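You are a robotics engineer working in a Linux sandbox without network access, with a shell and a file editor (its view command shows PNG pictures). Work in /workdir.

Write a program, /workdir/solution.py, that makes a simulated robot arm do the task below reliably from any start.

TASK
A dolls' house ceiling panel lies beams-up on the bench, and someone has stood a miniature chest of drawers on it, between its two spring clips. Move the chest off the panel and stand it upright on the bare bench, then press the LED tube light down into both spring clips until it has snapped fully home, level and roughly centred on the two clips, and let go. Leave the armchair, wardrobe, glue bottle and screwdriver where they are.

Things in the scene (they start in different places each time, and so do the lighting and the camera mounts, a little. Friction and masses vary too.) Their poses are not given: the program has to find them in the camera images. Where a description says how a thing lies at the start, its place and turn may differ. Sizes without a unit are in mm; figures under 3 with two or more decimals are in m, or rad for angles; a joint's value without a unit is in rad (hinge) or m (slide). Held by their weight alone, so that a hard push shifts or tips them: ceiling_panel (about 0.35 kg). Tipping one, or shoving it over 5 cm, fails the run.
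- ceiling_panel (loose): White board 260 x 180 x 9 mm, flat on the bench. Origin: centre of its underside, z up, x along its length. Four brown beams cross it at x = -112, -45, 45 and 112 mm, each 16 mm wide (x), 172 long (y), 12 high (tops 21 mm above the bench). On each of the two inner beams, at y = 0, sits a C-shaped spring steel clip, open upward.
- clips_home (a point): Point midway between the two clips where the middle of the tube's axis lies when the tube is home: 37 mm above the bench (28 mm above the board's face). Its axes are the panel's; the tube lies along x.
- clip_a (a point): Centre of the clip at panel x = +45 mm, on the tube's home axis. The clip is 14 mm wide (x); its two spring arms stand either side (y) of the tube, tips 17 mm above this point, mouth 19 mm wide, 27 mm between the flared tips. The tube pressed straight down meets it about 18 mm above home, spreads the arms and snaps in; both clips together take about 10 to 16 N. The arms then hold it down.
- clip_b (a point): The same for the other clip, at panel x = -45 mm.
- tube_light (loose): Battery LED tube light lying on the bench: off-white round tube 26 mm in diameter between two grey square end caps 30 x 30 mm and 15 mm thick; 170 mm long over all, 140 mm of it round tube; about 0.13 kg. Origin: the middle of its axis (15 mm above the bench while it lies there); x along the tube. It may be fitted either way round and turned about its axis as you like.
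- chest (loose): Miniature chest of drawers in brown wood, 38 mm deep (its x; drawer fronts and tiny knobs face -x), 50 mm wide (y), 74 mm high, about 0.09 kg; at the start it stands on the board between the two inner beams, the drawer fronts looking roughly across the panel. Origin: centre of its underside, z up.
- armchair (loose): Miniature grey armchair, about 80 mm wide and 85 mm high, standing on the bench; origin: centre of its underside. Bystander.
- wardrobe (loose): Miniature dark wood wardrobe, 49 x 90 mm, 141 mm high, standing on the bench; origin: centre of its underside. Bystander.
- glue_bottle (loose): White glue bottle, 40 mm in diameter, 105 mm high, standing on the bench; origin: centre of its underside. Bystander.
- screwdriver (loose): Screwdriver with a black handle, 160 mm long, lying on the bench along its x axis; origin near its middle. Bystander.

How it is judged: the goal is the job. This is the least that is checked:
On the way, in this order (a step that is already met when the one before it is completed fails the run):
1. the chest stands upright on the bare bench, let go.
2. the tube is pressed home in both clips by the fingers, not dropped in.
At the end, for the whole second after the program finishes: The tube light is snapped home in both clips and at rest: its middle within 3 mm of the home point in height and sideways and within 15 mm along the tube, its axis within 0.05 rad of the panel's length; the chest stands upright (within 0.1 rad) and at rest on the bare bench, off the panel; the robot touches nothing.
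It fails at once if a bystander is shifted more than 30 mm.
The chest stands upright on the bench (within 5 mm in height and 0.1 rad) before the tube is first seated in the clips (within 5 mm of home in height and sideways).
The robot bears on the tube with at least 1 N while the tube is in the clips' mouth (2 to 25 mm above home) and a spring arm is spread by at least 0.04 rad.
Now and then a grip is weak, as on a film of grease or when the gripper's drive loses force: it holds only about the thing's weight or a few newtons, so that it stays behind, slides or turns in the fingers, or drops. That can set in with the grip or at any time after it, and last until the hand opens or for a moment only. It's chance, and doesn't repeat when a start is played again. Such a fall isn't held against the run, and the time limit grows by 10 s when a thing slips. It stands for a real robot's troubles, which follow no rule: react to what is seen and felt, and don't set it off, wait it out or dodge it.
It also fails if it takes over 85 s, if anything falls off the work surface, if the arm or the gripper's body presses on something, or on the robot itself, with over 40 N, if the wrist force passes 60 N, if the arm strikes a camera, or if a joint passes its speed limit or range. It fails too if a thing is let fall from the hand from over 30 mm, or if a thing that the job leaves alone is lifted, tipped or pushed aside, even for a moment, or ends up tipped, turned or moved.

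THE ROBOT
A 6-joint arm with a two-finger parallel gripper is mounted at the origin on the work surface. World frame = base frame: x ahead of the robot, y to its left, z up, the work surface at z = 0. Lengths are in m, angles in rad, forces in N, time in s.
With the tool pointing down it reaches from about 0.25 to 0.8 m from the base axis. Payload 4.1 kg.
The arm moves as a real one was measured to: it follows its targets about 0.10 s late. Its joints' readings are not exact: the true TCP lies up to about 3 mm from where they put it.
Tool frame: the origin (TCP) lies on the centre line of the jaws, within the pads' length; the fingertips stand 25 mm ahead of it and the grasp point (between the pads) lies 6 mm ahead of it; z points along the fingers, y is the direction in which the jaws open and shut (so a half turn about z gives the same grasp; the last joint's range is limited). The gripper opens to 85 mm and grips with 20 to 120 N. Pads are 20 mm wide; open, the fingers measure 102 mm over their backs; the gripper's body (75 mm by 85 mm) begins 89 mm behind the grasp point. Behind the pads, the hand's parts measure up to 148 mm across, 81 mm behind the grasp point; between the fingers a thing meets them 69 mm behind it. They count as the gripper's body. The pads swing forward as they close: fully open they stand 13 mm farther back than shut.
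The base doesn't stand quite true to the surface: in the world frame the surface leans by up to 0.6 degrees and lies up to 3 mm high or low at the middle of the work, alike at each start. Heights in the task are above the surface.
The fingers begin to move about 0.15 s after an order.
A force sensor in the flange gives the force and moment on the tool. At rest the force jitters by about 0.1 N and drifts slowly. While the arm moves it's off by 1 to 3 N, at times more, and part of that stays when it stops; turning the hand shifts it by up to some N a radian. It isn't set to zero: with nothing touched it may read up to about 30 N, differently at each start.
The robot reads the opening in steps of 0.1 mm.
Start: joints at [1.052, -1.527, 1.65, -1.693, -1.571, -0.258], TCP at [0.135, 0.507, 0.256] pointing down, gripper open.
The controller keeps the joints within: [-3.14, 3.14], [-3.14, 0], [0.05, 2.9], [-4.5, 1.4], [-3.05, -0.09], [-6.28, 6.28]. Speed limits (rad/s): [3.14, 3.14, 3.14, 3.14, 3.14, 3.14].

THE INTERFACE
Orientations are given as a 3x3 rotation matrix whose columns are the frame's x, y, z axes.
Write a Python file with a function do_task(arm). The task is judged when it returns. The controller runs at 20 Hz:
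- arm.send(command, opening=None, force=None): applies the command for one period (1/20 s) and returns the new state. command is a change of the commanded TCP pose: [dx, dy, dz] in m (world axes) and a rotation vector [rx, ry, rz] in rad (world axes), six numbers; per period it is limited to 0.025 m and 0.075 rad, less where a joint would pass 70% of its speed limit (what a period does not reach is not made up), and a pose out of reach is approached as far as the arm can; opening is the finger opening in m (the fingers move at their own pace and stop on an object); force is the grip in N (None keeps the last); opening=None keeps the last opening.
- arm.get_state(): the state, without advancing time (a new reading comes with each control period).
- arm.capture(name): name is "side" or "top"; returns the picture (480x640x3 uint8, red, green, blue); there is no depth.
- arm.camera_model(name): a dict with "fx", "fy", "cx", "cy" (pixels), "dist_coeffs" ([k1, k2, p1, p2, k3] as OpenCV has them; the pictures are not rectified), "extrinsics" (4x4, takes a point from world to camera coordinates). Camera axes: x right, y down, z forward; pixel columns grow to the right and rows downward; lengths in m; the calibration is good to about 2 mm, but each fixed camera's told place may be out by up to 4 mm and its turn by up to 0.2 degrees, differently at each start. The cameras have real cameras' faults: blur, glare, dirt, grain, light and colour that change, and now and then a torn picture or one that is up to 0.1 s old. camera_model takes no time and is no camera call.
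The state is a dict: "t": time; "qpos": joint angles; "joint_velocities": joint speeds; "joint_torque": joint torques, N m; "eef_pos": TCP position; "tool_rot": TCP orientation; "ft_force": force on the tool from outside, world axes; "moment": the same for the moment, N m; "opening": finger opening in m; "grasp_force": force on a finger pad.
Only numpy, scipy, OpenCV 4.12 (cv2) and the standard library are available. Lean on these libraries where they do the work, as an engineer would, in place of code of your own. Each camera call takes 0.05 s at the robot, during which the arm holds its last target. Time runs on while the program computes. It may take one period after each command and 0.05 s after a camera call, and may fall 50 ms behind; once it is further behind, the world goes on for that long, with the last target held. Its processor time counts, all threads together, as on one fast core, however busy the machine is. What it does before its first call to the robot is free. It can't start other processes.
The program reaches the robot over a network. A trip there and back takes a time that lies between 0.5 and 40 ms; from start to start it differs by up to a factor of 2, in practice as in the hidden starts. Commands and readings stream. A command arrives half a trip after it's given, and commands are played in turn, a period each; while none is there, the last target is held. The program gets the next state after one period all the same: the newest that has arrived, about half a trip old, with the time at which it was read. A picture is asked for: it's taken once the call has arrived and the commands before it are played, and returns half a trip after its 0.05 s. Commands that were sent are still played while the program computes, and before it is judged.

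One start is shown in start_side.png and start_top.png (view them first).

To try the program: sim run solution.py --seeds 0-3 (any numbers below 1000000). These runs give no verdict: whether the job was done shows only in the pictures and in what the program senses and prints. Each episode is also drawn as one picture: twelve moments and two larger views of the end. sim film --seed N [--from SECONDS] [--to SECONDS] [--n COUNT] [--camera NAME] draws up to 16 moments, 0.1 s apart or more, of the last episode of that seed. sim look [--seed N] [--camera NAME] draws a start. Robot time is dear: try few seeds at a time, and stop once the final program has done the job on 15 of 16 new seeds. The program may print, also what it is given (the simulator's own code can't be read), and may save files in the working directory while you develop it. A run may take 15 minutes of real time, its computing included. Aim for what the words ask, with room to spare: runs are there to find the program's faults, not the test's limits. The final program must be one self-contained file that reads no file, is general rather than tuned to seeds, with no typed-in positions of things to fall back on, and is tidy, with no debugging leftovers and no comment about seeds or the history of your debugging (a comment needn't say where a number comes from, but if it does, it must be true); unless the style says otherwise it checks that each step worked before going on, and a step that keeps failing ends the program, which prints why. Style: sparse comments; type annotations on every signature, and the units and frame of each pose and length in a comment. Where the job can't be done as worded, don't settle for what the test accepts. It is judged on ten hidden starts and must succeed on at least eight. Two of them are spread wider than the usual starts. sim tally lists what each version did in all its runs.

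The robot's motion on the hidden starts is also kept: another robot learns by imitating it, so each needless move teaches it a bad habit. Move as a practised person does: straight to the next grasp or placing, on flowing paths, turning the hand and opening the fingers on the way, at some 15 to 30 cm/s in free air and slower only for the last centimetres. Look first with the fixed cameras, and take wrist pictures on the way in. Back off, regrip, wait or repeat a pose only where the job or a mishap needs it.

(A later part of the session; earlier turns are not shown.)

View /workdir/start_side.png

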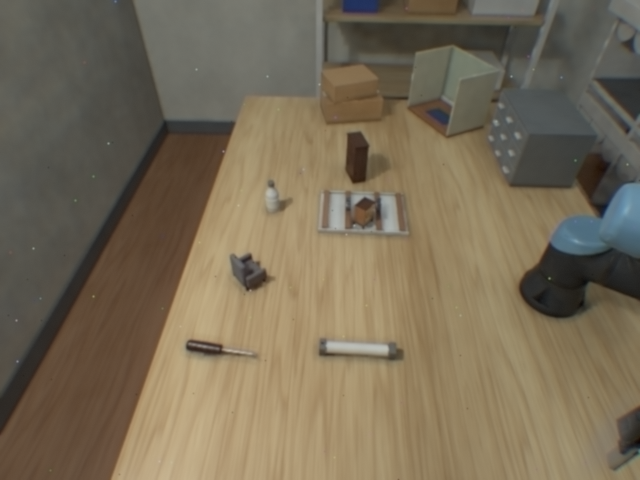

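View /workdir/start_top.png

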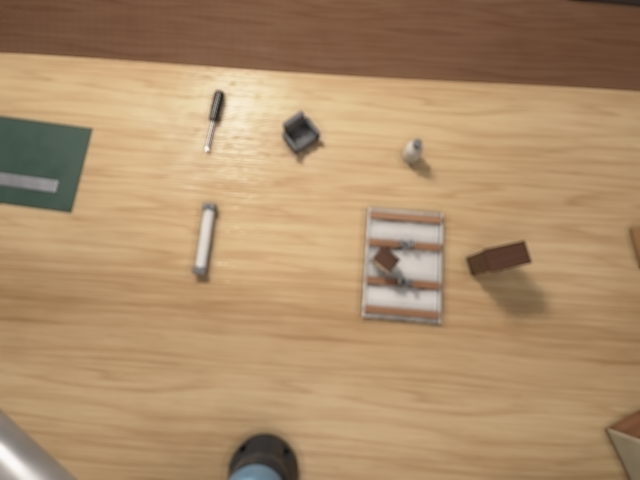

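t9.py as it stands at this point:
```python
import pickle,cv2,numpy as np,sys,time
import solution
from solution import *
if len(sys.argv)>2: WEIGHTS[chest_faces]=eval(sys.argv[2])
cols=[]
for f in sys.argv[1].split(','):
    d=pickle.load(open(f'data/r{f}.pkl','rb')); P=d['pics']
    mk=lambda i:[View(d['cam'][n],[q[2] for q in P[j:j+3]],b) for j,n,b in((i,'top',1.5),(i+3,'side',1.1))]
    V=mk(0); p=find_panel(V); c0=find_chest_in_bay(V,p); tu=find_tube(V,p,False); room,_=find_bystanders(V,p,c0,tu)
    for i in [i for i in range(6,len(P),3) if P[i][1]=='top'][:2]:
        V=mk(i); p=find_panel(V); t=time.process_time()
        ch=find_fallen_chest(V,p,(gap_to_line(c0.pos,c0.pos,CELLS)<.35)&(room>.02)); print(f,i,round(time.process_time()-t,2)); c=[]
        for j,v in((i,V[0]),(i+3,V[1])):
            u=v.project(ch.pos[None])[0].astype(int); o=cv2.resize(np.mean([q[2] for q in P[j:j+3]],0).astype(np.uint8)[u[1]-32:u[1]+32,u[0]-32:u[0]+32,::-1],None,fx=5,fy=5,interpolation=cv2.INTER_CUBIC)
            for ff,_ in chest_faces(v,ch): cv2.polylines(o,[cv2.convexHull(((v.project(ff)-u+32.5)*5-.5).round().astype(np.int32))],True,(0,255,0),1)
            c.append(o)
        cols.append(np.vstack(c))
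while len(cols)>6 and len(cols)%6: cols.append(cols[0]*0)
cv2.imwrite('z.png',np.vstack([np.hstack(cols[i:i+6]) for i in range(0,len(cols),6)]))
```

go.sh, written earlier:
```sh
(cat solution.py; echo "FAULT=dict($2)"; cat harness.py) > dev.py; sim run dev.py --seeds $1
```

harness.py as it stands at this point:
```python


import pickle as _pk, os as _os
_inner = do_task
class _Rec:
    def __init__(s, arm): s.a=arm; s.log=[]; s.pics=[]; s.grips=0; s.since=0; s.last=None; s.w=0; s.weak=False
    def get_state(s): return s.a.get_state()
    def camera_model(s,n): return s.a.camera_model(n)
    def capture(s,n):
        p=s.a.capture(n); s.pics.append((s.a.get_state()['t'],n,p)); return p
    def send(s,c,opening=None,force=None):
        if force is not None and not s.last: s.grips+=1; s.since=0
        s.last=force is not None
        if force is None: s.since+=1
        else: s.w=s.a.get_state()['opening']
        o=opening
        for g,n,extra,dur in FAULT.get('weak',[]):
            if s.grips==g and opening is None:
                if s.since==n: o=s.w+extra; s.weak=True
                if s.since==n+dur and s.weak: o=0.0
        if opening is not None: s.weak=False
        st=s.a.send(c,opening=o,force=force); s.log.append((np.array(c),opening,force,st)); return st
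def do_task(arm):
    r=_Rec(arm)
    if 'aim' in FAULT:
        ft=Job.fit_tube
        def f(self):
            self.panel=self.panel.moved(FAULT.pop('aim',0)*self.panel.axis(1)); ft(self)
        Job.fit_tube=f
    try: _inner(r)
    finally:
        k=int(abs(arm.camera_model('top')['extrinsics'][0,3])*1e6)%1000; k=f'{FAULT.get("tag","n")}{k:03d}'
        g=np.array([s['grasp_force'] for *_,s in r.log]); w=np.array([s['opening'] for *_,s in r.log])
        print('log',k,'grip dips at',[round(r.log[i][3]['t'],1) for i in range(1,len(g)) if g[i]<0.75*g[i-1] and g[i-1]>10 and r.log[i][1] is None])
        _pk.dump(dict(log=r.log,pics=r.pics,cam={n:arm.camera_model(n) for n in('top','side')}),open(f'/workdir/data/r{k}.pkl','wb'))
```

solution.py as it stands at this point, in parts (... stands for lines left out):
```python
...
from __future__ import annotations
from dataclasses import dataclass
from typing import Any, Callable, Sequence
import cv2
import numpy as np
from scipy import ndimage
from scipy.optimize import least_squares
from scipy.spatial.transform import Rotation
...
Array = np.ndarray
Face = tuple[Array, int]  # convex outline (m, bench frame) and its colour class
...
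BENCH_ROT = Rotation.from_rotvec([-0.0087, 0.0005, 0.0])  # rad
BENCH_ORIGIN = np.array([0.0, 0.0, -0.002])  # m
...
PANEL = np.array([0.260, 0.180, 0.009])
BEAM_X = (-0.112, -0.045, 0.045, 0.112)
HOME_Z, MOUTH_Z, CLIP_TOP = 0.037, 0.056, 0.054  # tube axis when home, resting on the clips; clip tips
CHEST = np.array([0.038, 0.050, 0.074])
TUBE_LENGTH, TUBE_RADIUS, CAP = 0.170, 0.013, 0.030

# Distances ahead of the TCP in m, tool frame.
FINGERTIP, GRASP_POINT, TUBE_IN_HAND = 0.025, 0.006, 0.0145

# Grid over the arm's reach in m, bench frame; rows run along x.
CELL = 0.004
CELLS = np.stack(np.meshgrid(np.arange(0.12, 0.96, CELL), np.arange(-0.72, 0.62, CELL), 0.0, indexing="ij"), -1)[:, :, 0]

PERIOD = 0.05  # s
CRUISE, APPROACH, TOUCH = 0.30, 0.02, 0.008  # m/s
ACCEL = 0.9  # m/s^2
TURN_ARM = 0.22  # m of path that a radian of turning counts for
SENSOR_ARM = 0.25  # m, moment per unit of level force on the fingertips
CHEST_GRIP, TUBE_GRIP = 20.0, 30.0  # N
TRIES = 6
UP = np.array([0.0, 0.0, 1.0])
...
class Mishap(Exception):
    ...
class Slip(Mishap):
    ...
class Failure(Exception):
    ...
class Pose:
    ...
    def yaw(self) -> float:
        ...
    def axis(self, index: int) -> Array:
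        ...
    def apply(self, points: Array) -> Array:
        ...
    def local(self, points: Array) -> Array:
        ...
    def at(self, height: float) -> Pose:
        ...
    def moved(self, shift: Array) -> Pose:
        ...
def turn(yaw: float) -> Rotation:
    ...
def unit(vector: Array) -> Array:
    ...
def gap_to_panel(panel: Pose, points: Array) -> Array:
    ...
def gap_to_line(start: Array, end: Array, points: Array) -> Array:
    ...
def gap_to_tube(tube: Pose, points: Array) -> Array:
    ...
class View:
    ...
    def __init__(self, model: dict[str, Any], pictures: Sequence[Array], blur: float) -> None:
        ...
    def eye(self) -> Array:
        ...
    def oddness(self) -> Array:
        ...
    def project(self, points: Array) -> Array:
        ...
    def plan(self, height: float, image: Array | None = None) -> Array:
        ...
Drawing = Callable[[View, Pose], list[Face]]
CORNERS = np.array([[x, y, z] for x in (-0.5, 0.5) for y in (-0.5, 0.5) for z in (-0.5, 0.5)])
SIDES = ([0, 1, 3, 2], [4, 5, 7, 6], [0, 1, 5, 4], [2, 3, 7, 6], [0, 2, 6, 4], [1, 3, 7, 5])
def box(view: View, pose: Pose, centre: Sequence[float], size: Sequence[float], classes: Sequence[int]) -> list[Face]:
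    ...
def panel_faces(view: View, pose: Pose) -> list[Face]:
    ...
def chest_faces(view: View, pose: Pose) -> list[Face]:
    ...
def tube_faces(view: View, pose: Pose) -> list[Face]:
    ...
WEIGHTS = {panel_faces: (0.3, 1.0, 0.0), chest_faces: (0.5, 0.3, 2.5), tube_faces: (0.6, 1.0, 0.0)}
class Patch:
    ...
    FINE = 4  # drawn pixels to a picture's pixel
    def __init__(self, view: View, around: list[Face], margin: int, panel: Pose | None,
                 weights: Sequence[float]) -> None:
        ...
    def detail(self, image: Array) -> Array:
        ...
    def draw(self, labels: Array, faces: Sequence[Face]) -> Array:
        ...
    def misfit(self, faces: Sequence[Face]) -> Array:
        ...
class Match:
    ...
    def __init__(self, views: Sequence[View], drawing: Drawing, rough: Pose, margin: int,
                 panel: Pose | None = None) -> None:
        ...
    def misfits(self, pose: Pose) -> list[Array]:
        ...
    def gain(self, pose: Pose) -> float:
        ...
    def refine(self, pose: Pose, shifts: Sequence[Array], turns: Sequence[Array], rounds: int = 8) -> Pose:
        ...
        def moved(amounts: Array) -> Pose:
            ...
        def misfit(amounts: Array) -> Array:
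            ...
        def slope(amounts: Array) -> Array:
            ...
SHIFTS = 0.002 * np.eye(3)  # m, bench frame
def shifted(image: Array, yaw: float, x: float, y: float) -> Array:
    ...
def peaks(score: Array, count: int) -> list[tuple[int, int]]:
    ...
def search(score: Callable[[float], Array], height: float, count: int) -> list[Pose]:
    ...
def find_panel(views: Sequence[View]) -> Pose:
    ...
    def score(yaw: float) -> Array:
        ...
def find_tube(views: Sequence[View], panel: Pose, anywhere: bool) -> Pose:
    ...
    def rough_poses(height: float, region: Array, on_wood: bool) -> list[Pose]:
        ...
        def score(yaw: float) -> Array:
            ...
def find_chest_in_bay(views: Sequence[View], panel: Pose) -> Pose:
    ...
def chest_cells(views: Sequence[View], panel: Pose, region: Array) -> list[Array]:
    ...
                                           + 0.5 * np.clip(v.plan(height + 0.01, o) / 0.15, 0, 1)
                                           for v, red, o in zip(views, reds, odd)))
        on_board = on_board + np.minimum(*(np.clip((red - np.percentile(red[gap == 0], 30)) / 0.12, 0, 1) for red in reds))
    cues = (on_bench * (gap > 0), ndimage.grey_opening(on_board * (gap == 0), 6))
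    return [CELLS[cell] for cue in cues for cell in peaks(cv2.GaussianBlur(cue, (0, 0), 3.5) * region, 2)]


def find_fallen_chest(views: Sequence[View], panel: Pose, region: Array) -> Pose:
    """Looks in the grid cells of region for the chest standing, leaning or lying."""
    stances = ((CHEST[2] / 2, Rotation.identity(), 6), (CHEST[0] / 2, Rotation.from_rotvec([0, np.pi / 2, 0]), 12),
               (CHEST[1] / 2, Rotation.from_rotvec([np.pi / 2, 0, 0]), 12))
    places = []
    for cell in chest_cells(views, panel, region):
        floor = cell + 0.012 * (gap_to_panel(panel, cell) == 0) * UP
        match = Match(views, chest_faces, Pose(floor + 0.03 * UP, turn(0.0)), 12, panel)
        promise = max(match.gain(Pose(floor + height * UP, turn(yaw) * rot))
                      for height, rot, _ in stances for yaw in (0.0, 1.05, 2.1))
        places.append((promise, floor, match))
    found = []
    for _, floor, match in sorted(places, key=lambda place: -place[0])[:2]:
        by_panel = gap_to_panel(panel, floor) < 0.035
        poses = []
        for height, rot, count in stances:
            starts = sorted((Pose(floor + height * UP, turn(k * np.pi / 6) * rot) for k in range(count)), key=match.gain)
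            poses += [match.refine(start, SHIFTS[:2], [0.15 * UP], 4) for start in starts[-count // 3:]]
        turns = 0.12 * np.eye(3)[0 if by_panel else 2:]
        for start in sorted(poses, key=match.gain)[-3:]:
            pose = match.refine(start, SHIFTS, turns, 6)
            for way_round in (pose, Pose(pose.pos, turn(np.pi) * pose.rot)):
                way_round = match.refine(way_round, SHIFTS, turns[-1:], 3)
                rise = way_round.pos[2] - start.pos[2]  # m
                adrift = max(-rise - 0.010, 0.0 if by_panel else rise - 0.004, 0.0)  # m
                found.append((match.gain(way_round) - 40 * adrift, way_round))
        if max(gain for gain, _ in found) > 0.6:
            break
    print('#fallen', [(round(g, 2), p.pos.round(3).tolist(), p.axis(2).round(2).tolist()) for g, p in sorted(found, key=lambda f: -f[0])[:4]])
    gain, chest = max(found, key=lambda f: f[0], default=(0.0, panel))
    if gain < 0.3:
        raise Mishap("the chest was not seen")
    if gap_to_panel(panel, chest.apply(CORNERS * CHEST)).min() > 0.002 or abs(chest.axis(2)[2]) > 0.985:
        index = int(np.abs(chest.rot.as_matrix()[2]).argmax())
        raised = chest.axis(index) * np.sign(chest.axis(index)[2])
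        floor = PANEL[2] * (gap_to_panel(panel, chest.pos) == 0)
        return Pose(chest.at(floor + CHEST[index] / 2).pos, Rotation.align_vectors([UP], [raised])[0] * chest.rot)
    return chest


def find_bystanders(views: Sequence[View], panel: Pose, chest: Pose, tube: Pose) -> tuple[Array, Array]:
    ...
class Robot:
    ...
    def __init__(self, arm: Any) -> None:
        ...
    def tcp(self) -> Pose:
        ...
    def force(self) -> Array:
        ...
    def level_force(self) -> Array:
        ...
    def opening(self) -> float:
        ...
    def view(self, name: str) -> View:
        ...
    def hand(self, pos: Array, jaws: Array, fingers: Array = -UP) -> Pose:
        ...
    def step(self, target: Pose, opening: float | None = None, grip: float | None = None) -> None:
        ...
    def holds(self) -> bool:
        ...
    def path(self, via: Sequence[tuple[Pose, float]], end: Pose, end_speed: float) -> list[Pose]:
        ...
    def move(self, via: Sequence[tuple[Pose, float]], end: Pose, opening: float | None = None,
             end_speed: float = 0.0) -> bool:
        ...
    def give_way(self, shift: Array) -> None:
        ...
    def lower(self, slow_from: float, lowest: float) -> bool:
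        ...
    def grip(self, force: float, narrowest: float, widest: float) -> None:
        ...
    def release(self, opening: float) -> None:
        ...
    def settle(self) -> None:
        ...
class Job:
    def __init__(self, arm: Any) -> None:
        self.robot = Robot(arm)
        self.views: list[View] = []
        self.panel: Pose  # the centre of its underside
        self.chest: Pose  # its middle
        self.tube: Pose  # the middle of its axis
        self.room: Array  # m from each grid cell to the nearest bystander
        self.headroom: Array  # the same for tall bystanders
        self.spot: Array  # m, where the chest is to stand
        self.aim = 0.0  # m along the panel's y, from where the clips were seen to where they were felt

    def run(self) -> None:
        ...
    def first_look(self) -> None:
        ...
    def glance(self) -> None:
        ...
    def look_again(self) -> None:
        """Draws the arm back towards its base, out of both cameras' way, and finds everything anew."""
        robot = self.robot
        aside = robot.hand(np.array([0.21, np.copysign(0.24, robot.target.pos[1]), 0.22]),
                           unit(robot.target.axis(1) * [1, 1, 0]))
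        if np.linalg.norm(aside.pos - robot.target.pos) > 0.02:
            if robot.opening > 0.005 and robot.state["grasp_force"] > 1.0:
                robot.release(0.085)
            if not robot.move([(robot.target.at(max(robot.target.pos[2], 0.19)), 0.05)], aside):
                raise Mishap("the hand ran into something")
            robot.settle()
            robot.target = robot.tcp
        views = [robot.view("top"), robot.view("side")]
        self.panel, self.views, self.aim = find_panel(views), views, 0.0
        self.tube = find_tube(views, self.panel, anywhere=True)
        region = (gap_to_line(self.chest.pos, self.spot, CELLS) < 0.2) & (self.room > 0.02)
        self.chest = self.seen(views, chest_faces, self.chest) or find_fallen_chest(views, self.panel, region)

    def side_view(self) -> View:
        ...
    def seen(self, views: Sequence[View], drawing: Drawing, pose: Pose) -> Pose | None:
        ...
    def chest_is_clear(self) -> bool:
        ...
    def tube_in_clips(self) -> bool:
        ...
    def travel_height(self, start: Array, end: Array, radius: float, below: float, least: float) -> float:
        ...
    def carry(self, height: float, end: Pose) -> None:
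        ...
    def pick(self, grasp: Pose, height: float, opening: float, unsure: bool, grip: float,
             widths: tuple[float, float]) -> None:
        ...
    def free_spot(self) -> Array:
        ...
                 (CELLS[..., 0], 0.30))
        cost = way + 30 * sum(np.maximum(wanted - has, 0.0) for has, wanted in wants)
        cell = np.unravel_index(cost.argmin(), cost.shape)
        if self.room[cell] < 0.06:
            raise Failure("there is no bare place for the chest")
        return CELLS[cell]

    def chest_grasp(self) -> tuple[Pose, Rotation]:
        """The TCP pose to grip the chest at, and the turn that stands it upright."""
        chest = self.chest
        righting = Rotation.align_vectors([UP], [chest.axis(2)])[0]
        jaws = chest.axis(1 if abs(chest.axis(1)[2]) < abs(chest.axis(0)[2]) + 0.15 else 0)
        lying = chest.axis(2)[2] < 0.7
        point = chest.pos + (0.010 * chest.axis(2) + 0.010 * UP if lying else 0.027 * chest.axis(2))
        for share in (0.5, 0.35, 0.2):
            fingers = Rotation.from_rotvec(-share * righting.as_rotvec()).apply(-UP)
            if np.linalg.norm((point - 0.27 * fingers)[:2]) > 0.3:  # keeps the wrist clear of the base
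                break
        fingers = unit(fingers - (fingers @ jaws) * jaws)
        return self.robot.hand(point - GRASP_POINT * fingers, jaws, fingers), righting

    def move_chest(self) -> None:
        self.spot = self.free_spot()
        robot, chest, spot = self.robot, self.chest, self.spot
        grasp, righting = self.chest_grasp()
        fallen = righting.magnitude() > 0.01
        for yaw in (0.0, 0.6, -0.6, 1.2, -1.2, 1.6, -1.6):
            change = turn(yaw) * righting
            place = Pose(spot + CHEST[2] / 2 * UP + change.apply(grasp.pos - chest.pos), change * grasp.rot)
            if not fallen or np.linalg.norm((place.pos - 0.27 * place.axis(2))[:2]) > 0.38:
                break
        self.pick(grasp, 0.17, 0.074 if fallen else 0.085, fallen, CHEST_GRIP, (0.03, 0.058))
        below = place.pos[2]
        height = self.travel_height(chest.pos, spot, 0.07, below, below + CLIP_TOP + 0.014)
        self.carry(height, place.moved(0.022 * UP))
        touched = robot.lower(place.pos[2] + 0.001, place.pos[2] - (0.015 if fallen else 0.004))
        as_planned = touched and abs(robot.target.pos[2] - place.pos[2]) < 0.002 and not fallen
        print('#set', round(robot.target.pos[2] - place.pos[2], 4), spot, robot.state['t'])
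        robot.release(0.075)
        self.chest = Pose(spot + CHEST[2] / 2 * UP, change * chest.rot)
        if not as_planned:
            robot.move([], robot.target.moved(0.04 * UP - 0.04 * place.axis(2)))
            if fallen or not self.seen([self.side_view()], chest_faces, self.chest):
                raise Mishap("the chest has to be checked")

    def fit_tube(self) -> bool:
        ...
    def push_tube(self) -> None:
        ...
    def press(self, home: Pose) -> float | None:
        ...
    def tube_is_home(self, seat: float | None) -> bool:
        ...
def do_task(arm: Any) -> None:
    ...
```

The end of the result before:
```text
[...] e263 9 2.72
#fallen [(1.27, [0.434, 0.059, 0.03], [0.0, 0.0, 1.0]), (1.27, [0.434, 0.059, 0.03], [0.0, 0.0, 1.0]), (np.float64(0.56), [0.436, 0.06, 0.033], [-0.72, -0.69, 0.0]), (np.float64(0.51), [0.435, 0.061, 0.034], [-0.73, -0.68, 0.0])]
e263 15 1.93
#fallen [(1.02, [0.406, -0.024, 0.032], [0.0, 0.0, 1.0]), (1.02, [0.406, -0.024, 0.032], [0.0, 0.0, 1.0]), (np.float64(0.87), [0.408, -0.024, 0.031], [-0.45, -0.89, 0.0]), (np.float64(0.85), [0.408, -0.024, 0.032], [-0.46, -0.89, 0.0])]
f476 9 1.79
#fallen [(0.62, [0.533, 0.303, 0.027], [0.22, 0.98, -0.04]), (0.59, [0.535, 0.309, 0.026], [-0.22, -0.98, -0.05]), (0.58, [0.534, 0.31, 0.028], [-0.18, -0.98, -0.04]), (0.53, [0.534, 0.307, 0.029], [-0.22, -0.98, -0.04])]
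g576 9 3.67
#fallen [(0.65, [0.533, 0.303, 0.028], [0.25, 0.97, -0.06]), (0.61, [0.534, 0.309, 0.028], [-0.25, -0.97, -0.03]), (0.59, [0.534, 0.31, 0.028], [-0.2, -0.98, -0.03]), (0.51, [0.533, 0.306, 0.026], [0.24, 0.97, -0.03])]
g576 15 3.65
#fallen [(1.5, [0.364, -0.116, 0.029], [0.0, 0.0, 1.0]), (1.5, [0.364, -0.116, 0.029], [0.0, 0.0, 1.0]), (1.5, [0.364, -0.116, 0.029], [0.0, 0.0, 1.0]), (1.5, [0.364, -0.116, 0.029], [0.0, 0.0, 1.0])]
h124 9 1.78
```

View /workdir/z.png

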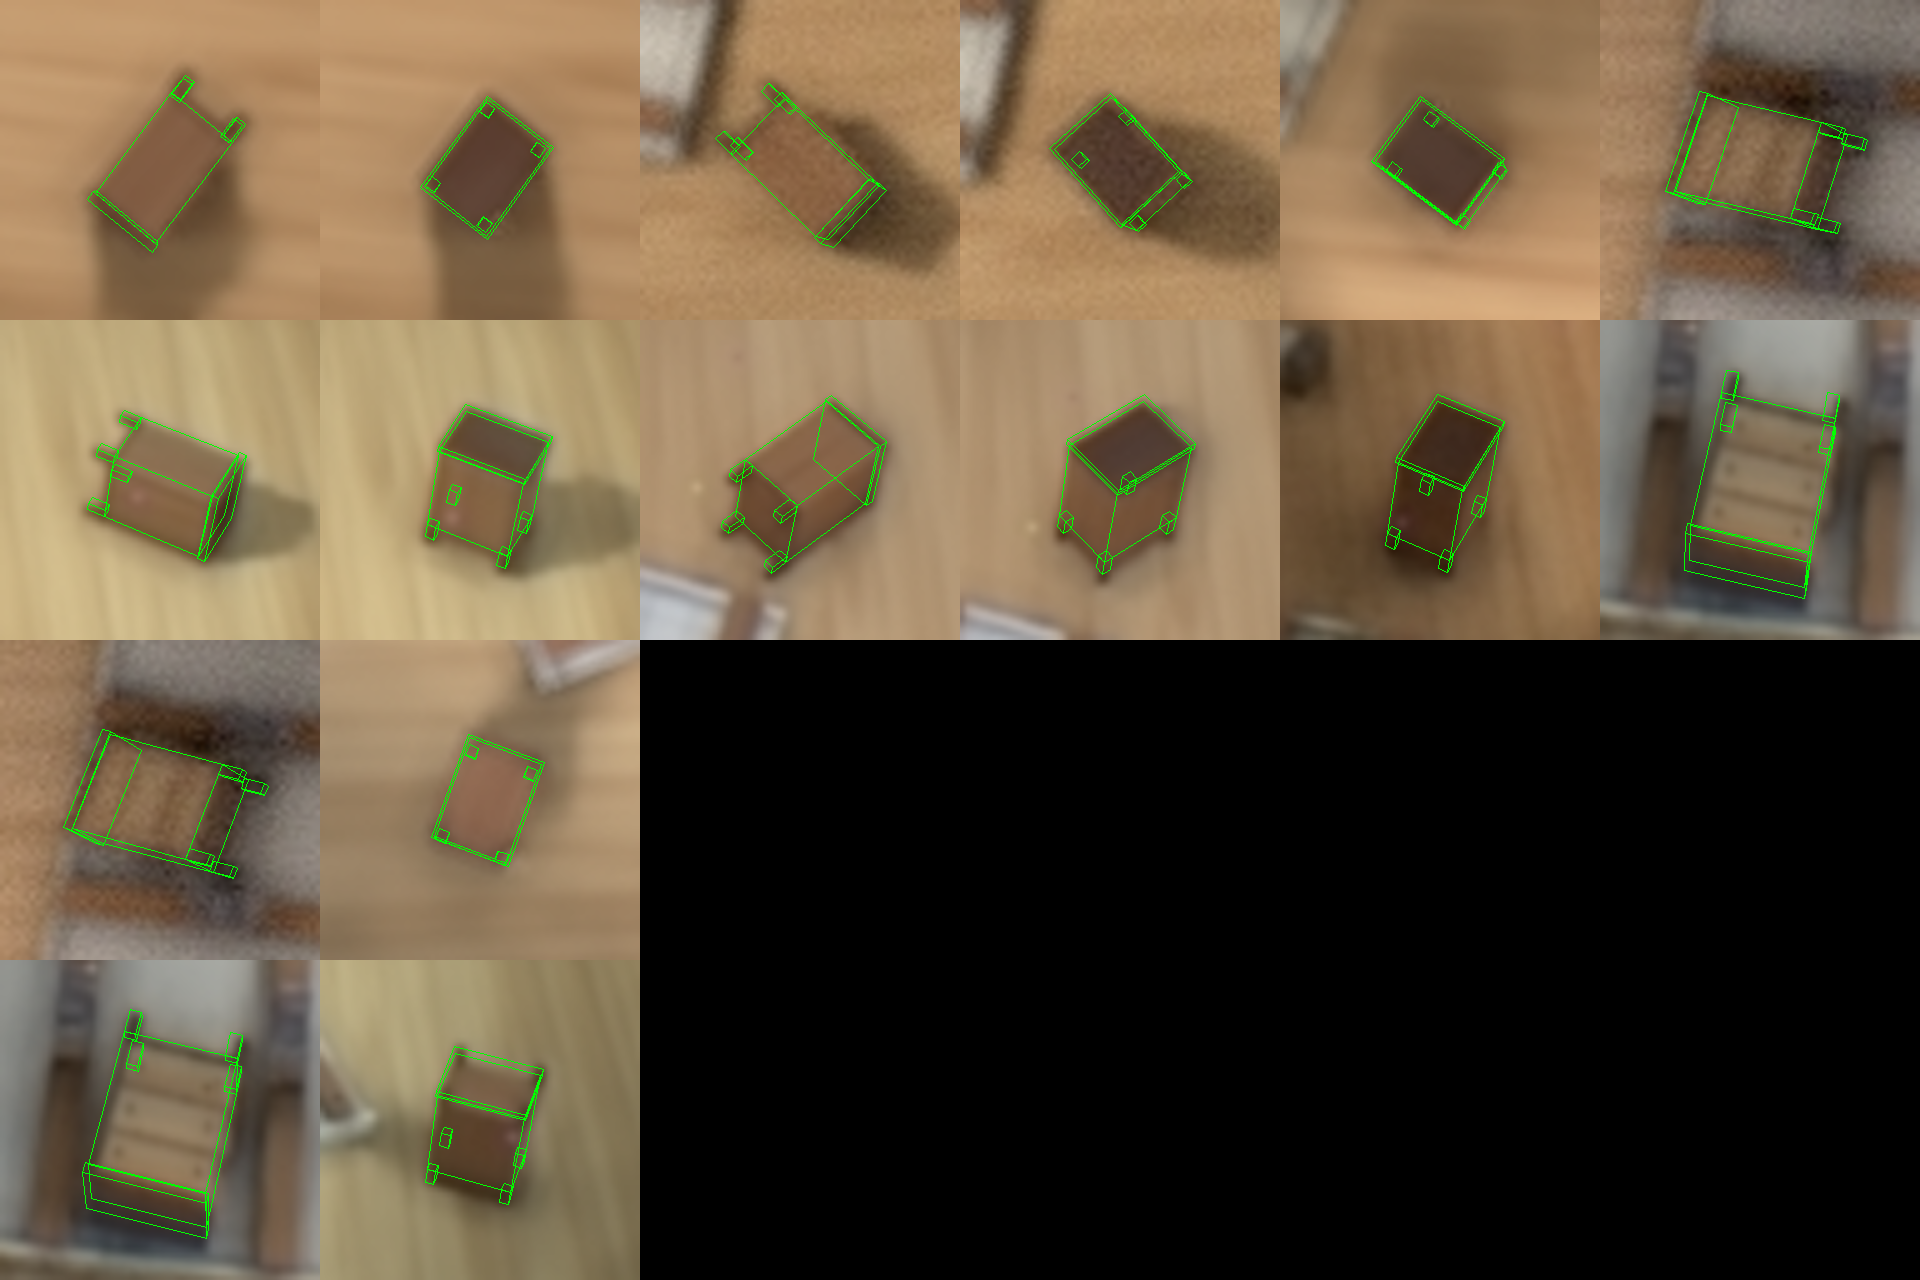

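```bash
cd /workdir; python3 - <<'E'
s=open('solution.py').read()
def rep(a,b,n=1):
    global s
    assert s.count(a)==n,(a,s.count(a))
    s=s.replace(a,b)
def between(a,b,new):
    global s
    i=s.index(a); j=s.index(b,i); s=s[:i]+new+s[j:]
rep("""            for way_round in (pose, Pose(pose.pos, turn(np.pi) * pose.rot)):
""","""            flip = turn(np.pi) if abs(pose.axis(2)[2]) < 0.7 else Rotation.from_rotvec(np.pi * pose.axis(1))
            for way_round in (pose, Pose(pose.pos, flip * pose.rot)):
""")
rep("""                found.append((match.gain(way_round) - 40 * adrift, way_round))""","""                lid_up = way_round.axis(2)[2] > 0.7
                found.append((match.gain(way_round) - 40 * adrift + lid_up * lid_evidence(views[0], panel, way_round), way_round))""")
rep("def find_fallen_chest",'''def lid_evidence(top: View, panel: Pose, chest: Pose) -> float:
    """Positive if the chest's upper face is as dark against the bench as its lid, negative if not."""
    gap = gap_to_line(chest.pos, chest.pos, CELLS)
    face = top.plan(chest.pos[2] + 0.034)[..., 0][gap < 0.012]
    bench = top.plan(0.0)[..., 0][(gap < 0.13) & (gap_to_panel(panel, CELLS) > 0.01)]
    if not (face.size and bench.size):
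        return 0.0
    print('#lid', round(float(np.median(bench) - np.median(face)), 2), end=' ')
    return float(np.clip(3.0 * (np.median(bench) - np.median(face) - 0.22), -0.3, 0.2))


def find_fallen_chest''')
between("    def chest_grasp","    def move_chest",'''    def chest_grasp(self) -> tuple[Pose, Rotation]:
        """The TCP pose to grip the chest at, and the turn that stands it up (lays it down if upside down)."""
        chest = self.chest
        jaws = chest.axis(1 if abs(chest.axis(1)[2]) < abs(chest.axis(0)[2]) + 0.15 else 0)
        upper = chest.axis(2)  # the direction that is to point up
        if upper[2] < -0.7:
            upper = np.cross(jaws, upper)
            upper *= np.copysign(1.0, upper @ chest.pos)
        righting = Rotation.align_vectors([UP], [upper])[0]
        point = chest.pos + (0.010 * upper + 0.011 * UP if upper[2] < 0.7 else 0.027 * upper)
        for share in (0.5, 0.35, 0.2):
            fingers = Rotation.from_rotvec(-share * righting.as_rotvec()).apply(-UP)
            if np.linalg.norm((point - WRIST * fingers)[:2]) > 0.3:  # keeps the wrist clear of the base
                break
        fingers = unit(fingers - (fingers @ jaws) * jaws)
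        return self.robot.hand(point - GRASP_POINT * fingers, jaws, fingers), righting

''')
rep("place.pos - 0.27 * place.axis(2)","place.pos - WRIST * place.axis(2)")
rep("FINGERTIP, GRASP_POINT, TUBE_IN_HAND = 0.025, 0.006, 0.0145","FINGERTIP, GRASP_POINT, TUBE_IN_HAND = 0.025, 0.006, 0.0145\nWRIST = 0.27  # m behind the TCP, roughly")
rep("""        for yaw in (0.0, 0.6,""","""        middle = spot + np.abs((righting * chest.rot).as_matrix()[2]) @ CHEST / 2 * UP  # m, once set down
        for yaw in (0.0, 0.6,""")
rep("Pose(spot + CHEST[2] / 2 * UP + change.apply","Pose(middle + change.apply")
rep("self.chest = Pose(spot + CHEST[2] / 2 * UP, change * chest.rot)","self.chest = Pose(middle, change * chest.rot)")
rep("""                raise Mishap("the chest has to be checked")
""","""                raise Mishap("it is not sure that the chest stands")
        self.chest_known = True
""")
rep("""        self.pick(grasp, 0.17,""","""        self.chest_known = False
        self.pick(grasp, 0.17,""")
rep("""        self.chest = self.seen(views, chest_faces, self.chest) or find_fallen_chest(views, self.panel, region)
""","""        if not (self.chest_known and self.seen(views, chest_faces, self.chest)):
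            self.chest, self.chest_known = find_fallen_chest(views, self.panel, region), True
""")
rep("""        self.tube: Pose  #""","""        self.chest_known = True  # False while it may have tumbled
        self.tube: Pose  #""")
open('solution.py','w').write(s)
E
export OMP_NUM_THREADS=1; python3 t9.py d737,e263,f476,g576,h124 | grep -v "#[tc]"; ./go.sh 6 "weak=[(1,9,0.008,2)],tag='g'"; ./go.sh 1 "weak=[(1,12,0.008,2)],tag='i'"
```

```text
#lid 0.18 #lid 0.18 #lid 0.18 #lid 0.17 #lid 0.18 #lid 0.18 #fallen [(np.float64(1.19), [0.32, -0.117, 0.02], [-0.84, 0.54, 0.0]), (np.float64(1.13), [0.319, -0.118, 0.02], [-0.86, 0.51, 0.0]), (np.float64(0.82), [0.315, -0.115, 0.02], [0.86, -0.51, 0.0]), (np.float64(0.76), [0.319, -0.121, 0.018], [-0.87, 0.49, 0.0])]
d737 9 1.67
#lid 0.31 #lid 0.32 #lid 0.32 #lid 0.32 #lid 0.31 #lid 0.32 #fallen [(np.float64(1.37), [0.319, -0.12, 0.032], [0.0, 0.0, 1.0]), (np.float64(1.37), [0.319, -0.12, 0.032], [0.0, 0.0, 1.0]), (np.float64(1.12), [0.319, -0.12, 0.036], [0.0, 0.0, -1.0]), (np.float64(1.12), [0.319, -0.12, 0.036], [0.0, 0.0, -1.0])]
d737 15 1.7
#lid 0.14 #lid 0.14 #lid 0.14 #lid 0.15 #lid 0.15 #lid 0.14 #fallen [(np.float64(1.28), [0.427, 0.074, 0.021], [-0.75, -0.66, 0.0]), (np.float64(1.27), [0.426, 0.072, 0.019], [-0.74, -0.67, 0.0]), (np.float64(1.26), [0.426, 0.072, 0.019], [-0.74, -0.67, 0.0]), (np.float64(0.88), [0.423, 0.071, 0.021], [0.75, 0.67, 0.0])]
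e263 9 3.08
#lid 0.35 #lid 0.35 #lid 0.35 #lid 0.35 #lid 0.36 #lid 0.36 #fallen [(np.float64(1.47), [0.434, 0.059, 0.03], [0.0, 0.0, 1.0]), (np.float64(1.11), [0.435, 0.059, 0.035], [0.0, -0.0, -1.0]), (np.float64(0.56), [0.436, 0.06, 0.033], [-0.72, -0.69, 0.0]), (np.float64(0.51), [0.435, 0.061, 0.034], [-0.73, -0.68, 0.0])]
e263 15 2.15
#lid 0.32 #lid 0.31 #lid 0.31 #lid 0.32 #lid 0.31 #lid 0.31 #fallen [(np.float64(1.22), [0.406, -0.024, 0.032], [0.0, 0.0, 1.0]), (np.float64(1.06), [0.406, -0.025, 0.034], [-0.0, 0.0, -1.0]), (np.float64(0.87), [0.408, -0.024, 0.031], [-0.45, -0.89, 0.0]), (np.float64(0.85), [0.408, -0.024, 0.032], [-0.46, -0.89, 0.0])]
f476 9 1.86
#lid 0.1 #lid 0.1 #lid 0.11 #lid 0.1 #lid 0.11 #lid 0.09 #fallen [(np.float64(0.62), [0.533, 0.303, 0.027], [0.22, 0.98, -0.04]), (np.float64(0.59), [0.535, 0.309, 0.026], [-0.22, -0.98, -0.05]), (np.float64(0.58), [0.534, 0.31, 0.028], [-0.18, -0.98, -0.04]), (np.float64(0.53), [0.534, 0.307, 0.029], [-0.22, -0.98, -0.04])]
g576 9 3.99
#lid 0.11 #lid 0.11 #lid 0.11 #lid 0.11 #lid 0.12 #lid 0.11 #fallen [(np.float64(0.65), [0.533, 0.303, 0.028], [0.25, 0.97, -0.06]), (np.float64(0.61), [0.534, 0.309, 0.028], [-0.25, -0.97, -0.03]), (np.float64(0.59), [0.534, 0.31, 0.028], [-0.2, -0.98, -0.03]), (np.float64(0.51), [0.533, 0.306, 0.026], [0.24, 0.97, -0.03])]
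g576 15 3.52
#lid 0.09 #lid 0.09 #lid 0.09 #lid 0.09 #lid 0.09 #lid 0.09 #fallen [(np.float64(1.72), [0.364, -0.116, 0.035], [-0.0, -0.0, -1.0]), (np.float64(1.72), [0.364, -0.116, 0.035], [-0.0, -0.0, -1.0]), (np.float64(1.2), [0.364, -0.116, 0.029], [0.0, 0.0, 1.0]), (np.float64(1.2), [0.364, -0.116, 0.029], [0.0, 0.0, 1.0])]
h124 9 1.81
seed 6: ran (39.08 s, 9.31 s of it while the program computed)
  peaks (forces smoothed over 0.04 s; joint_speed as a share of its limit): {'wrist_N': 14.82, 'joint_speed': 0.46}
  printed:
    #tube [(1.59, [0.653, -0.239, 0.014], -1.49, -0.0)]
    #chest 0.95 [0.0055 0.0106 0.0381] -0.34
    Mishap: it slipped out of the fingers
    #seen 0.09 [-0.0043 -0.0049  0.    ] 0.12
    #tube [(1.62, [0.653, -0.24, 0.013], -1.5, 0.03), (0.12, [0.899, 0.335, 0.011], 0.93, -0.02)]
    #lid 0.12 #lid 0.11 #lid 0.11 #lid 0.1 #lid 0.11 #lid 0.11 #fallen [(np.float64(0.64), [0.533, 0.303, 0.027], [0.25, 0.97, -0.05]), (np.float64(0.59), [0.535, 0.309, 0.027], [-0.25, -0.97, -0.04]), (np.float64(0.55), [0.534, 0.31, 0.029], [-0.18, -0.98, -0.03]), (np.float64(0.54), [0.534, 0.305, 0.025], [0.25, 0.97, -0.04])]
    #set 0.0027 [0.42  0.104 0.   ] 20.2417
    Mishap: it is not sure that the chest stands
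    #tube [(1.6, [0.653, -0.24, 0.014], -1.5, 0.03), (0.12, [0.898, 0.334, 0.015], 0.93, -0.01)]
    #lid 0.34 #lid 0.34 #lid 0.34 #lid 0.34 #lid 0.35 #lid 0.35 #fallen [(np.float64(1.13), [0.42, 0.107, 0.029], [0.0, 0.0, 1.0]), (np.float64(1.02), [0.42, 0.108, 0.033], [-0.0, -0.0, -1.0]), (np.float64(0.69), [0.419, 0.105, 0.026], [-0.19, -0.98, 0.0]), (np.float64(0.68), [0.419, 0.105, 0.026], [-0.19, -0.98, 0.0])]
    #press True 0.0002 14.3 0.0013 10.9 36.2
    #check 0.37 [-0.0022  0.      0.0367] -0.005
    log g576 grip dips at [4.9]
seed 6 drawn, picture: /workdir/pics/film_35_6.png
1 run
seed 1: ran (21.69 s, 1.46 s of it while the program computed)
  peaks (forces smoothed over 0.04 s; joint_speed as a share of its limit): {'wrist_N': 13.52, 'joint_speed': 0.32}
  printed:
    #tube [(1.74, [0.404, 0.198, 0.02], -0.33, -0.0)]
    #chest 1.45 [ 0.0038 -0.0029  0.0484] -0.17
    Mishap: it slipped out of the fingers
    #seen 1.33 [-0.0036 -0.0022  0.    ] 0.06
    #set 0.0005 [ 0.372 -0.084  0.   ] 11.1333
    #press True -0.0001 13.6 -0.0009 10.2 18.7333
    #check 0.75 [-0.0002 -0.      0.0342] 0.003
    log i124 grip dips at [5.9]
seed 1 drawn, picture: /workdir/pics/film_36_1.png
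1 run
```

```bash
cd /workdir; sed -i "s/np.median(face) - 0.22), -0.3, 0.2/np.median(face) - 0.24), -0.3, 0.25/; /print('#lid'/d; s/return float(np.clip(3.0/return float(np.clip(3.5/; s/\[(round(g, 2), p.pos.round(3).tolist(), p.axis/[(round(float(g), 2), p.pos.round(3).tolist(), p.axis/" solution.py
python3 - <<'E'
h=open('/workdir/harness.py').read()
h=h.replace("    try: _inner(r)","""    if 'flip' in FAULT:
        ff=find_fallen_chest
        def g(*a):
            c=ff(*a)
            if abs(c.axis(2)[2])<.5 and FAULT.pop('flip',0): c=Pose(c.pos,turn(np.pi)*c.rot)
            return c
        globals()['find_fallen_chest']=g
    try: _inner(r)""")
open('/workdir/harness.py','w').write(h)
E
./go.sh 7 "weak=[(1,17,0.008,2)],flip=1,tag='j'"; ./go.sh 2 "weak=[(2,18,0.008,2),(3,24,0.008,2)],tag='k'"; ./go.sh 9 "weak=[(2,37,0.008,2)],tag='l'"
```

```text
seed 7: ran (64.45 s, 12.27 s of it while the program computed)
  peaks (forces smoothed over 0.04 s; joint_speed as a share of its limit): {'wrist_N': 30.66, 'joint_speed': 0.59}
  printed:
    #tube [(1.61, [0.404, 0.262, 0.013], -1.4, -0.0)]
    #chest 1.54 [0.0037 0.0052 0.0453] -0.18
    Mishap: it slipped out of the fingers
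    #seen -0.1 [-0.0082  0.0062  0.    ] 0.01
    #tube [(1.7, [0.404, 0.263, 0.011], -1.41, -0.01), (0.18, [0.622, -0.273, 0.016], 1.41, 0.11)]
    #fallen [(1.2, [0.32, -0.118, 0.021], [-0.85, 0.53, 0.0]), (1.15, [0.319, -0.117, 0.02], [-0.86, 0.52, 0.0]), (0.84, [0.315, -0.116, 0.02], [0.86, -0.5, 0.0]), (0.76, [0.319, -0.121, 0.018], [-0.88, 0.48, 0.0])]
    #set 0.0002 [ 0.32  -0.116  0.   ] 20.65
    Mishap: it is not sure that the chest stands
    #tube [(1.71, [0.404, 0.262, 0.011], -1.41, -0.01), (0.19, [0.625, -0.28, 0.009], 1.41, 0.11)]
    #fallen [(1.05, [0.319, -0.12, 0.032], [0.0, -0.0, -1.0]), (0.7, [0.32, -0.119, 0.027], [-0.51, -0.86, 0.0]), (0.7, [0.318, -0.122, 0.031], [0.49, 0.87, 0.0]), (0.69, [0.317, -0.122, 0.031], [0.49, 0.87, 0.0])]
    #set 0.002 [ 0.32 -0.12  0.  ] 34.625
    Mishap: it is not sure that the chest stands
    #tube [(1.71, [0.404, 0.262, 0.01], -1.41, -0.01), (0.17, [0.622, -0.273, 0.015], 1.4, 0.11)]
    #fallen [(1.13, [0.319, -0.125, 0.014], [-0.59, -0.81, 0.0]), (1.13, [0.318, -0.125, 0.013], [-0.59, -0.81, 0.0]), (0.81, [0.316, -0.128, 0.015], [0.58, 0.81, 0.0]), (0.8, [0.316, -0.127, 0.015], [0.59, 0.81, 0.0])]
    #set 0.0054 [ 0.32  -0.124  0.   ] 47.1583
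    Mishap: it is not sure that the chest stands
    #tube [(1.7, [0.404, 0.263, 0.01], -1.41, -0.01), (0.16, [0.623, -0.273, 0.015], 1.4, 0.1)]
    #fallen [(1.42, [0.319, -0.128, 0.031], [0.0, 0.0, 1.0]), (1.41, [0.319, -0.128, 0.031], [0.0, 0.0, 1.0]), (1.11, [0.319, -0.129, 0.035], [-0.0, -0.0, -1.0]), (1.11, [0.319, -0.128, 0.035], [0.0, 0.0, -1.0])]
    #jam 0.014 1.511579344434102 0.0006
    #jam 0.0141 0.0 0.0056
    #jam 0.0141 0.0 0.0106
    #jam 0.0141 0.0 0.0156
    Stopped: the tube does not enter the clips
    log j737 grip dips at [6.5, 57.2, 57.3]
seed 7 drawn, picture: /workdir/pics/film_37_7.png
1 run
seed 2: ran (36.63 s, 5.83 s of it while the program computed)
  peaks (forces smoothed over 0.04 s; joint_speed as a share of its limit): {'wrist_N': 13.44, 'joint_speed': 0.3}
  printed:
    #tube [(1.9, [0.539, -0.176, 0.009], -1.6, -0.0)]
    #chest 1.45 [ 0.0004 -0.0009  0.0398] -0.05
    #set 0.0002 [0.428 0.06  0.   ] 7.3833
    Mishap: it slipped out of the fingers
    #seen 0.11 [-0.0001 -0.0006  0.    ] 0.02
    #tube [(1.76, [0.563, -0.068, 0.01], -1.24, 0.01), (0.15, [0.885, 0.271, 0.008], -0.5, 0.05)]
    #seen 0.99 [ 0.0054 -0.0012  0.    ] 0.03
    Mishap: it slipped out of the fingers
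    #seen 0.03 [0.0007 0.0019 0.    ] 0.02
    #tube [(1.3, [0.58, 0.11, 0.032], -0.43, 0.03), (1.28, [0.58, 0.11, 0.03], -0.43, 0.03)]
    #seen 0.91 [ 0.0056 -0.0008  0.    ] 0.03
    #press True -0.0028 12.1 -0.0004 12.1 33.425
    #check 0.73 [-0.0006  0.      0.036 ] 0.002
    log k263 grip dips at [11.1, 20.7]
seed 2 drawn, picture: /workdir/pics/film_38_2.png
1 run
seed 9: ran (28.72 s, 3.81 s of it while the program computed)
  peaks (forces smoothed over 0.04 s; joint_speed as a share of its limit): {'wrist_N': 15.55, 'joint_speed': 0.3}
  printed:
    #tube [(1.52, [0.456, 0.26, 0.016], -1.37, -0.0)]
    #chest 1.43 [0.0065 0.016  0.0449] 0.02
    #set 0.0004 [ 0.428 -0.132  0.   ] 8.625
    Mishap: it slipped out of the fingers
    #seen 0.1 [-0.0016  0.0008  0.    ] 0.11
    #tube [(1.87, [0.567, -0.089, 0.016], 0.71, -0.0), (0.15, [0.884, 0.306, 0.008], 0.55, 0.08)]
    #seen 1.36 [0.0046 0.0002 0.    ] 0.02
    #press True 0.0002 13.3 0.001 9.9 25.8083
    #check 0.86 [-0.0013 -0.      0.034 ] 0.005
    log l146 grip dips at [13.7]
seed 9 drawn, picture: /workdir/pics/film_39_9.png
1 run
```

```bash
cd /workdir; sim film --seed 7 --from 56.5 --to 64 --n 12; python3 - <<'E'
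import pickle,numpy as np
d=pickle.load(open('data/rj737.pkl','rb'))
for c,o,f,s in d['log']:
    if 56.6<s['t']<57.7 or 59.5<s['t']<61.5: print(round(s['t'],2),s['eef_pos'].round(4),s['ft_force'].round(1),s['moment'].round(2),o,round(s['opening'],4),round(s['grasp_force'],1))
E
```

View /workdir/pics/film_37_7.png

```text
picture: /workdir/pics/part_1_7.png
56.63 [0.4134 0.231  0.1051] [-2.9 -9.8 -1.9] [-0.07  0.11 -0.13] None 0.0235 30.2
56.68 [0.4167 0.2192 0.1053] [-3.2 -9.8 -0.9] [-0.15  0.1  -0.13] None 0.0235 30.2
56.73 [0.4201 0.2067 0.1055] [ -3.8 -10.5  -0.3] [-0.18  0.08 -0.14] None 0.0235 30.2
56.78 [0.4236 0.1939 0.1056] [ -4.6 -10.5  -0.6] [-0.21  0.08 -0.13] None 0.0235 30.2
56.83 [0.4272 0.181  0.1057] [-2.3 -9.8 -1.5] [-0.21  0.06 -0.13] None 0.0235 30.2
56.88 [0.4308 0.1681 0.1058] [-2.1 -9.6 -1.4] [-0.21  0.06 -0.13] None 0.0235 30.2
56.93 [0.4344 0.1551 0.106 ] [-2.5 -9.7 -1.6] [-0.23  0.05 -0.14] None 0.0235 30.2
56.98 [0.4379 0.1422 0.106 ] [  0.3 -11.3  -2.2] [-0.22  0.06 -0.13] None 0.0235 30.2
57.03 [0.4415 0.1293 0.1061] [ -2.3 -11.7  -1.9] [-0.23  0.05 -0.13] None 0.0235 30.2
57.08 [0.445  0.1164 0.1062] [ -3.6 -10.    0.3] [-0.22  0.05 -0.14] None 0.0235 30.2
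57.13 [0.4486 0.1034 0.1063] [-3.6 -9.7 -0.5] [-0.22  0.05 -0.13] None 0.0235 30.2
57.18 [0.4522 0.0905 0.1064] [ -3.7 -11.5  -0.3] [-0.23  0.06 -0.15] None 0.0235 30.1
57.23 [0.4557 0.0776 0.1066] [ -1.8 -12.3   0.5] [-0.21  0.05 -0.13] None 0.0245 19.0
57.28 [0.4593 0.0647 0.1066] [ -3.1 -10.6   0.9] [-0.23  0.04 -0.12] None 0.0253 6.4
57.33 [0.4628 0.0517 0.1067] [-1.2 -9.3 -3. ] [-0.22 -0.03 -0.12] None 0.0203 33.5
57.38 [0.4664 0.0388 0.1069] [ -1.4 -10.8  -1.5] [-0.22  0.05 -0.14] None 0.0203 32.4
57.43 [0.47   0.0259 0.107 ] [-1.1 -8.4 -1.6] [-0.22  0.04 -0.13] None 0.0203 32.4
57.48 [0.4735 0.013  0.1071] [-2.3 -8.2 -0.2] [-0.22  0.05 -0.13] None 0.0203 32.4
57.53 [0.4771 0.     0.1072] [-2.6 -9.5 -0.7] [-0.21  0.03 -0.13] None 0.0203 32.4
57.58 [ 0.4807 -0.0129  0.1073] [-4.2 -8.7 -0.7] [-0.23  0.02 -0.11] None 0.0203 32.4
57.63 [ 0.4842 -0.0258  0.1075] [ -1.2 -10.4  -2.3] [-0.23  0.03 -0.14] None 0.0203 32.4
57.68 [ 0.4878 -0.0388  0.1076] [-0.5 -9.6 -1.8] [-0.21  0.03 -0.13] None 0.0203 32.4
59.53 [ 0.5495 -0.2619  0.0736] [  0.2 -10.    2. ] [-0.27 -0.31 -0.08] None 0.0203 33.3
59.58 [ 0.5494 -0.2619  0.0725] [ 0.8 -9.4  0.8] [-0.33 -0.33 -0.08] None 0.0203 32.8
59.63 [ 0.5493 -0.2618  0.0713] [  0.9 -10.   -0.5] [-0.35 -0.28 -0.07] None 0.0203 32.5
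59.68 [ 0.5492 -0.2618  0.0702] [ 0.5 -9.7 -2.5] [-0.29 -0.13 -0.09] None 0.0203 32.0
59.73 [ 0.5491 -0.2617  0.069 ] [-0.2 -9.7 -3.3] [-0.23 -0.03 -0.11] None 0.0203 31.7
59.78 [ 0.549  -0.2617  0.0679] [ 0.2 -9.3 -4.4] [-0.22 -0.02 -0.11] None 0.0203 31.6
59.83 [ 0.549  -0.2617  0.0668] [-0.2 -9.9 -3.7] [-0.24 -0.03 -0.11] None 0.0203 31.6
59.88 [ 0.549  -0.2617  0.066 ] [-4.  -7.3 10.1] [ 0.49  1.08 -0.12] None 0.0203 34.9
59.93 [ 0.5494 -0.262   0.0657] [-4.4 -6.3 19. ] [ 0.81  1.46 -0.12] None 0.0203 37.0
59.98 [ 0.5497 -0.2622  0.0655] [-6.5 -4.6 28.4] [ 1.24  2.05 -0.13] None 0.0203 39.3
60.03 [ 0.55   -0.2624  0.0654] [-7.  -4.1 32.9] [ 1.45  2.3  -0.14] None 0.0203 40.4
60.08 [ 0.55   -0.2624  0.0658] [-2.1 -7.4 14. ] [ 0.46  0.79 -0.11] None 0.0203 36.0
60.13 [ 0.55   -0.262   0.0662] [  0.3 -11.   -1.9] [-0.48 -0.06 -0.11] None 0.0203 31.9
60.18 [ 0.5496 -0.261   0.0666] [-0.4 -9.8 -4.2] [-0.24  0.07 -0.11] None 0.0203 31.4
60.23 [ 0.5496 -0.2597  0.0677] [-0.  -9.3 -5.4] [-0.2  -0.01 -0.12] None 0.0203 31.5
60.28 [ 0.5498 -0.2586  0.069 ] [-0.2 -9.5 -4.2] [-0.2  -0.03 -0.11] None 0.0203 31.5
60.33 [ 0.5499 -0.2577  0.07  ] [-0.1 -9.1 -4.2] [-0.17 -0.01 -0.11] None 0.0203 31.5
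60.38 [ 0.55   -0.2571  0.0707] [-0.3 -8.9 -4.6] [-0.17 -0.02 -0.1 ] None 0.0203 31.6
60.43 [ 0.55   -0.2568  0.071 ] [-0.3 -9.4 -4.1] [-0.2 -0.  -0.1] None 0.0203 31.5
60.48 [ 0.55   -0.2568  0.071 ] [-0.1 -9.5 -4.5] [-0.21  0.01 -0.11] None 0.0203 31.5
60.53 [ 0.55   -0.2567  0.0708] [ 0.6 -9.5 -4.4] [-0.23 -0.01 -0.1 ] None 0.0203 31.6
60.58 [ 0.55   -0.2567  0.0701] [ 0.3 -9.1 -5. ] [-0.24 -0.02 -0.11] None 0.0203 31.5
60.63 [ 0.55   -0.2567  0.0692] [-0.1 -9.7 -4.3] [-0.22 -0.02 -0.11] None 0.0203 31.5
60.68 [ 0.55   -0.2567  0.0682] [-0.1 -9.3 -4.4] [-0.23 -0.02 -0.11] None 0.0203 31.5
60.73 [ 0.55   -0.2567  0.0672] [-0.2 -9.5 -3.9] [-0.23  0.02 -0.11] None 0.0203 31.5
60.78 [ 0.55   -0.2568  0.0662] [ 0.3 -8.8 -2.3] [-0.17  0.05 -0.11] None 0.0203 32.2
60.83 [ 0.5503 -0.257   0.0658] [-3.2 -7.2 14.7] [ 0.63  1.2  -0.12] None 0.0203 36.0
60.88 [ 0.5506 -0.2572  0.0656] [-5.3 -5.5 24.2] [ 1.06  1.82 -0.13] None 0.0203 38.4
60.93 [ 0.5509 -0.2574  0.0654] [-6.1 -4.8 29.2] [ 1.26  2.07 -0.12] None 0.0203 39.5
60.98 [ 0.5509 -0.2574  0.0658] [-1.9 -7.9 12.2] [ 0.36  0.68 -0.12] None 0.0203 35.5
61.03 [ 0.5508 -0.257   0.0662] [ -0.2 -10.6  -2.6] [-0.44 -0.03 -0.12] None 0.0203 31.8
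61.08 [ 0.5505 -0.256   0.0666] [ -0.8 -10.2  -4.6] [-0.25  0.06 -0.12] None 0.0203 31.4
61.13 [ 0.5506 -0.2548  0.0677] [-0.3 -9.4 -4.8] [-0.22 -0.01 -0.11] None 0.0203 31.5
61.18 [ 0.5508 -0.2537  0.069 ] [ 0.1 -9.1 -4.6] [-0.2  -0.02 -0.11] None 0.0203 31.5
61.23 [ 0.5509 -0.2527  0.0701] [ 0.  -9.7 -5.3] [-0.19 -0.   -0.11] None 0.0203 31.5
61.28 [ 0.551  -0.2522  0.0707] [ 0.3 -9.5 -4.4] [-0.18 -0.02 -0.11] None 0.0203 31.6
61.33 [ 0.551  -0.2519  0.071 ] [ 0.4 -9.8 -4.6] [-0.21 -0.02 -0.12] None 0.0203 31.5
61.38 [ 0.551  -0.2519  0.0711] [  0.2 -10.   -4.6] [-0.21 -0.01 -0.11] None 0.0203 31.5
61.43 [ 0.5511 -0.2518  0.0708] [ 0.2 -9.6 -3.9] [-0.23 -0.02 -0.11] None 0.0203 31.6
61.48 [ 0.551  -0.2518  0.0701] [ 1.  -9.8 -4. ] [-0.24 -0.02 -0.11] None 0.0203 31.5
```

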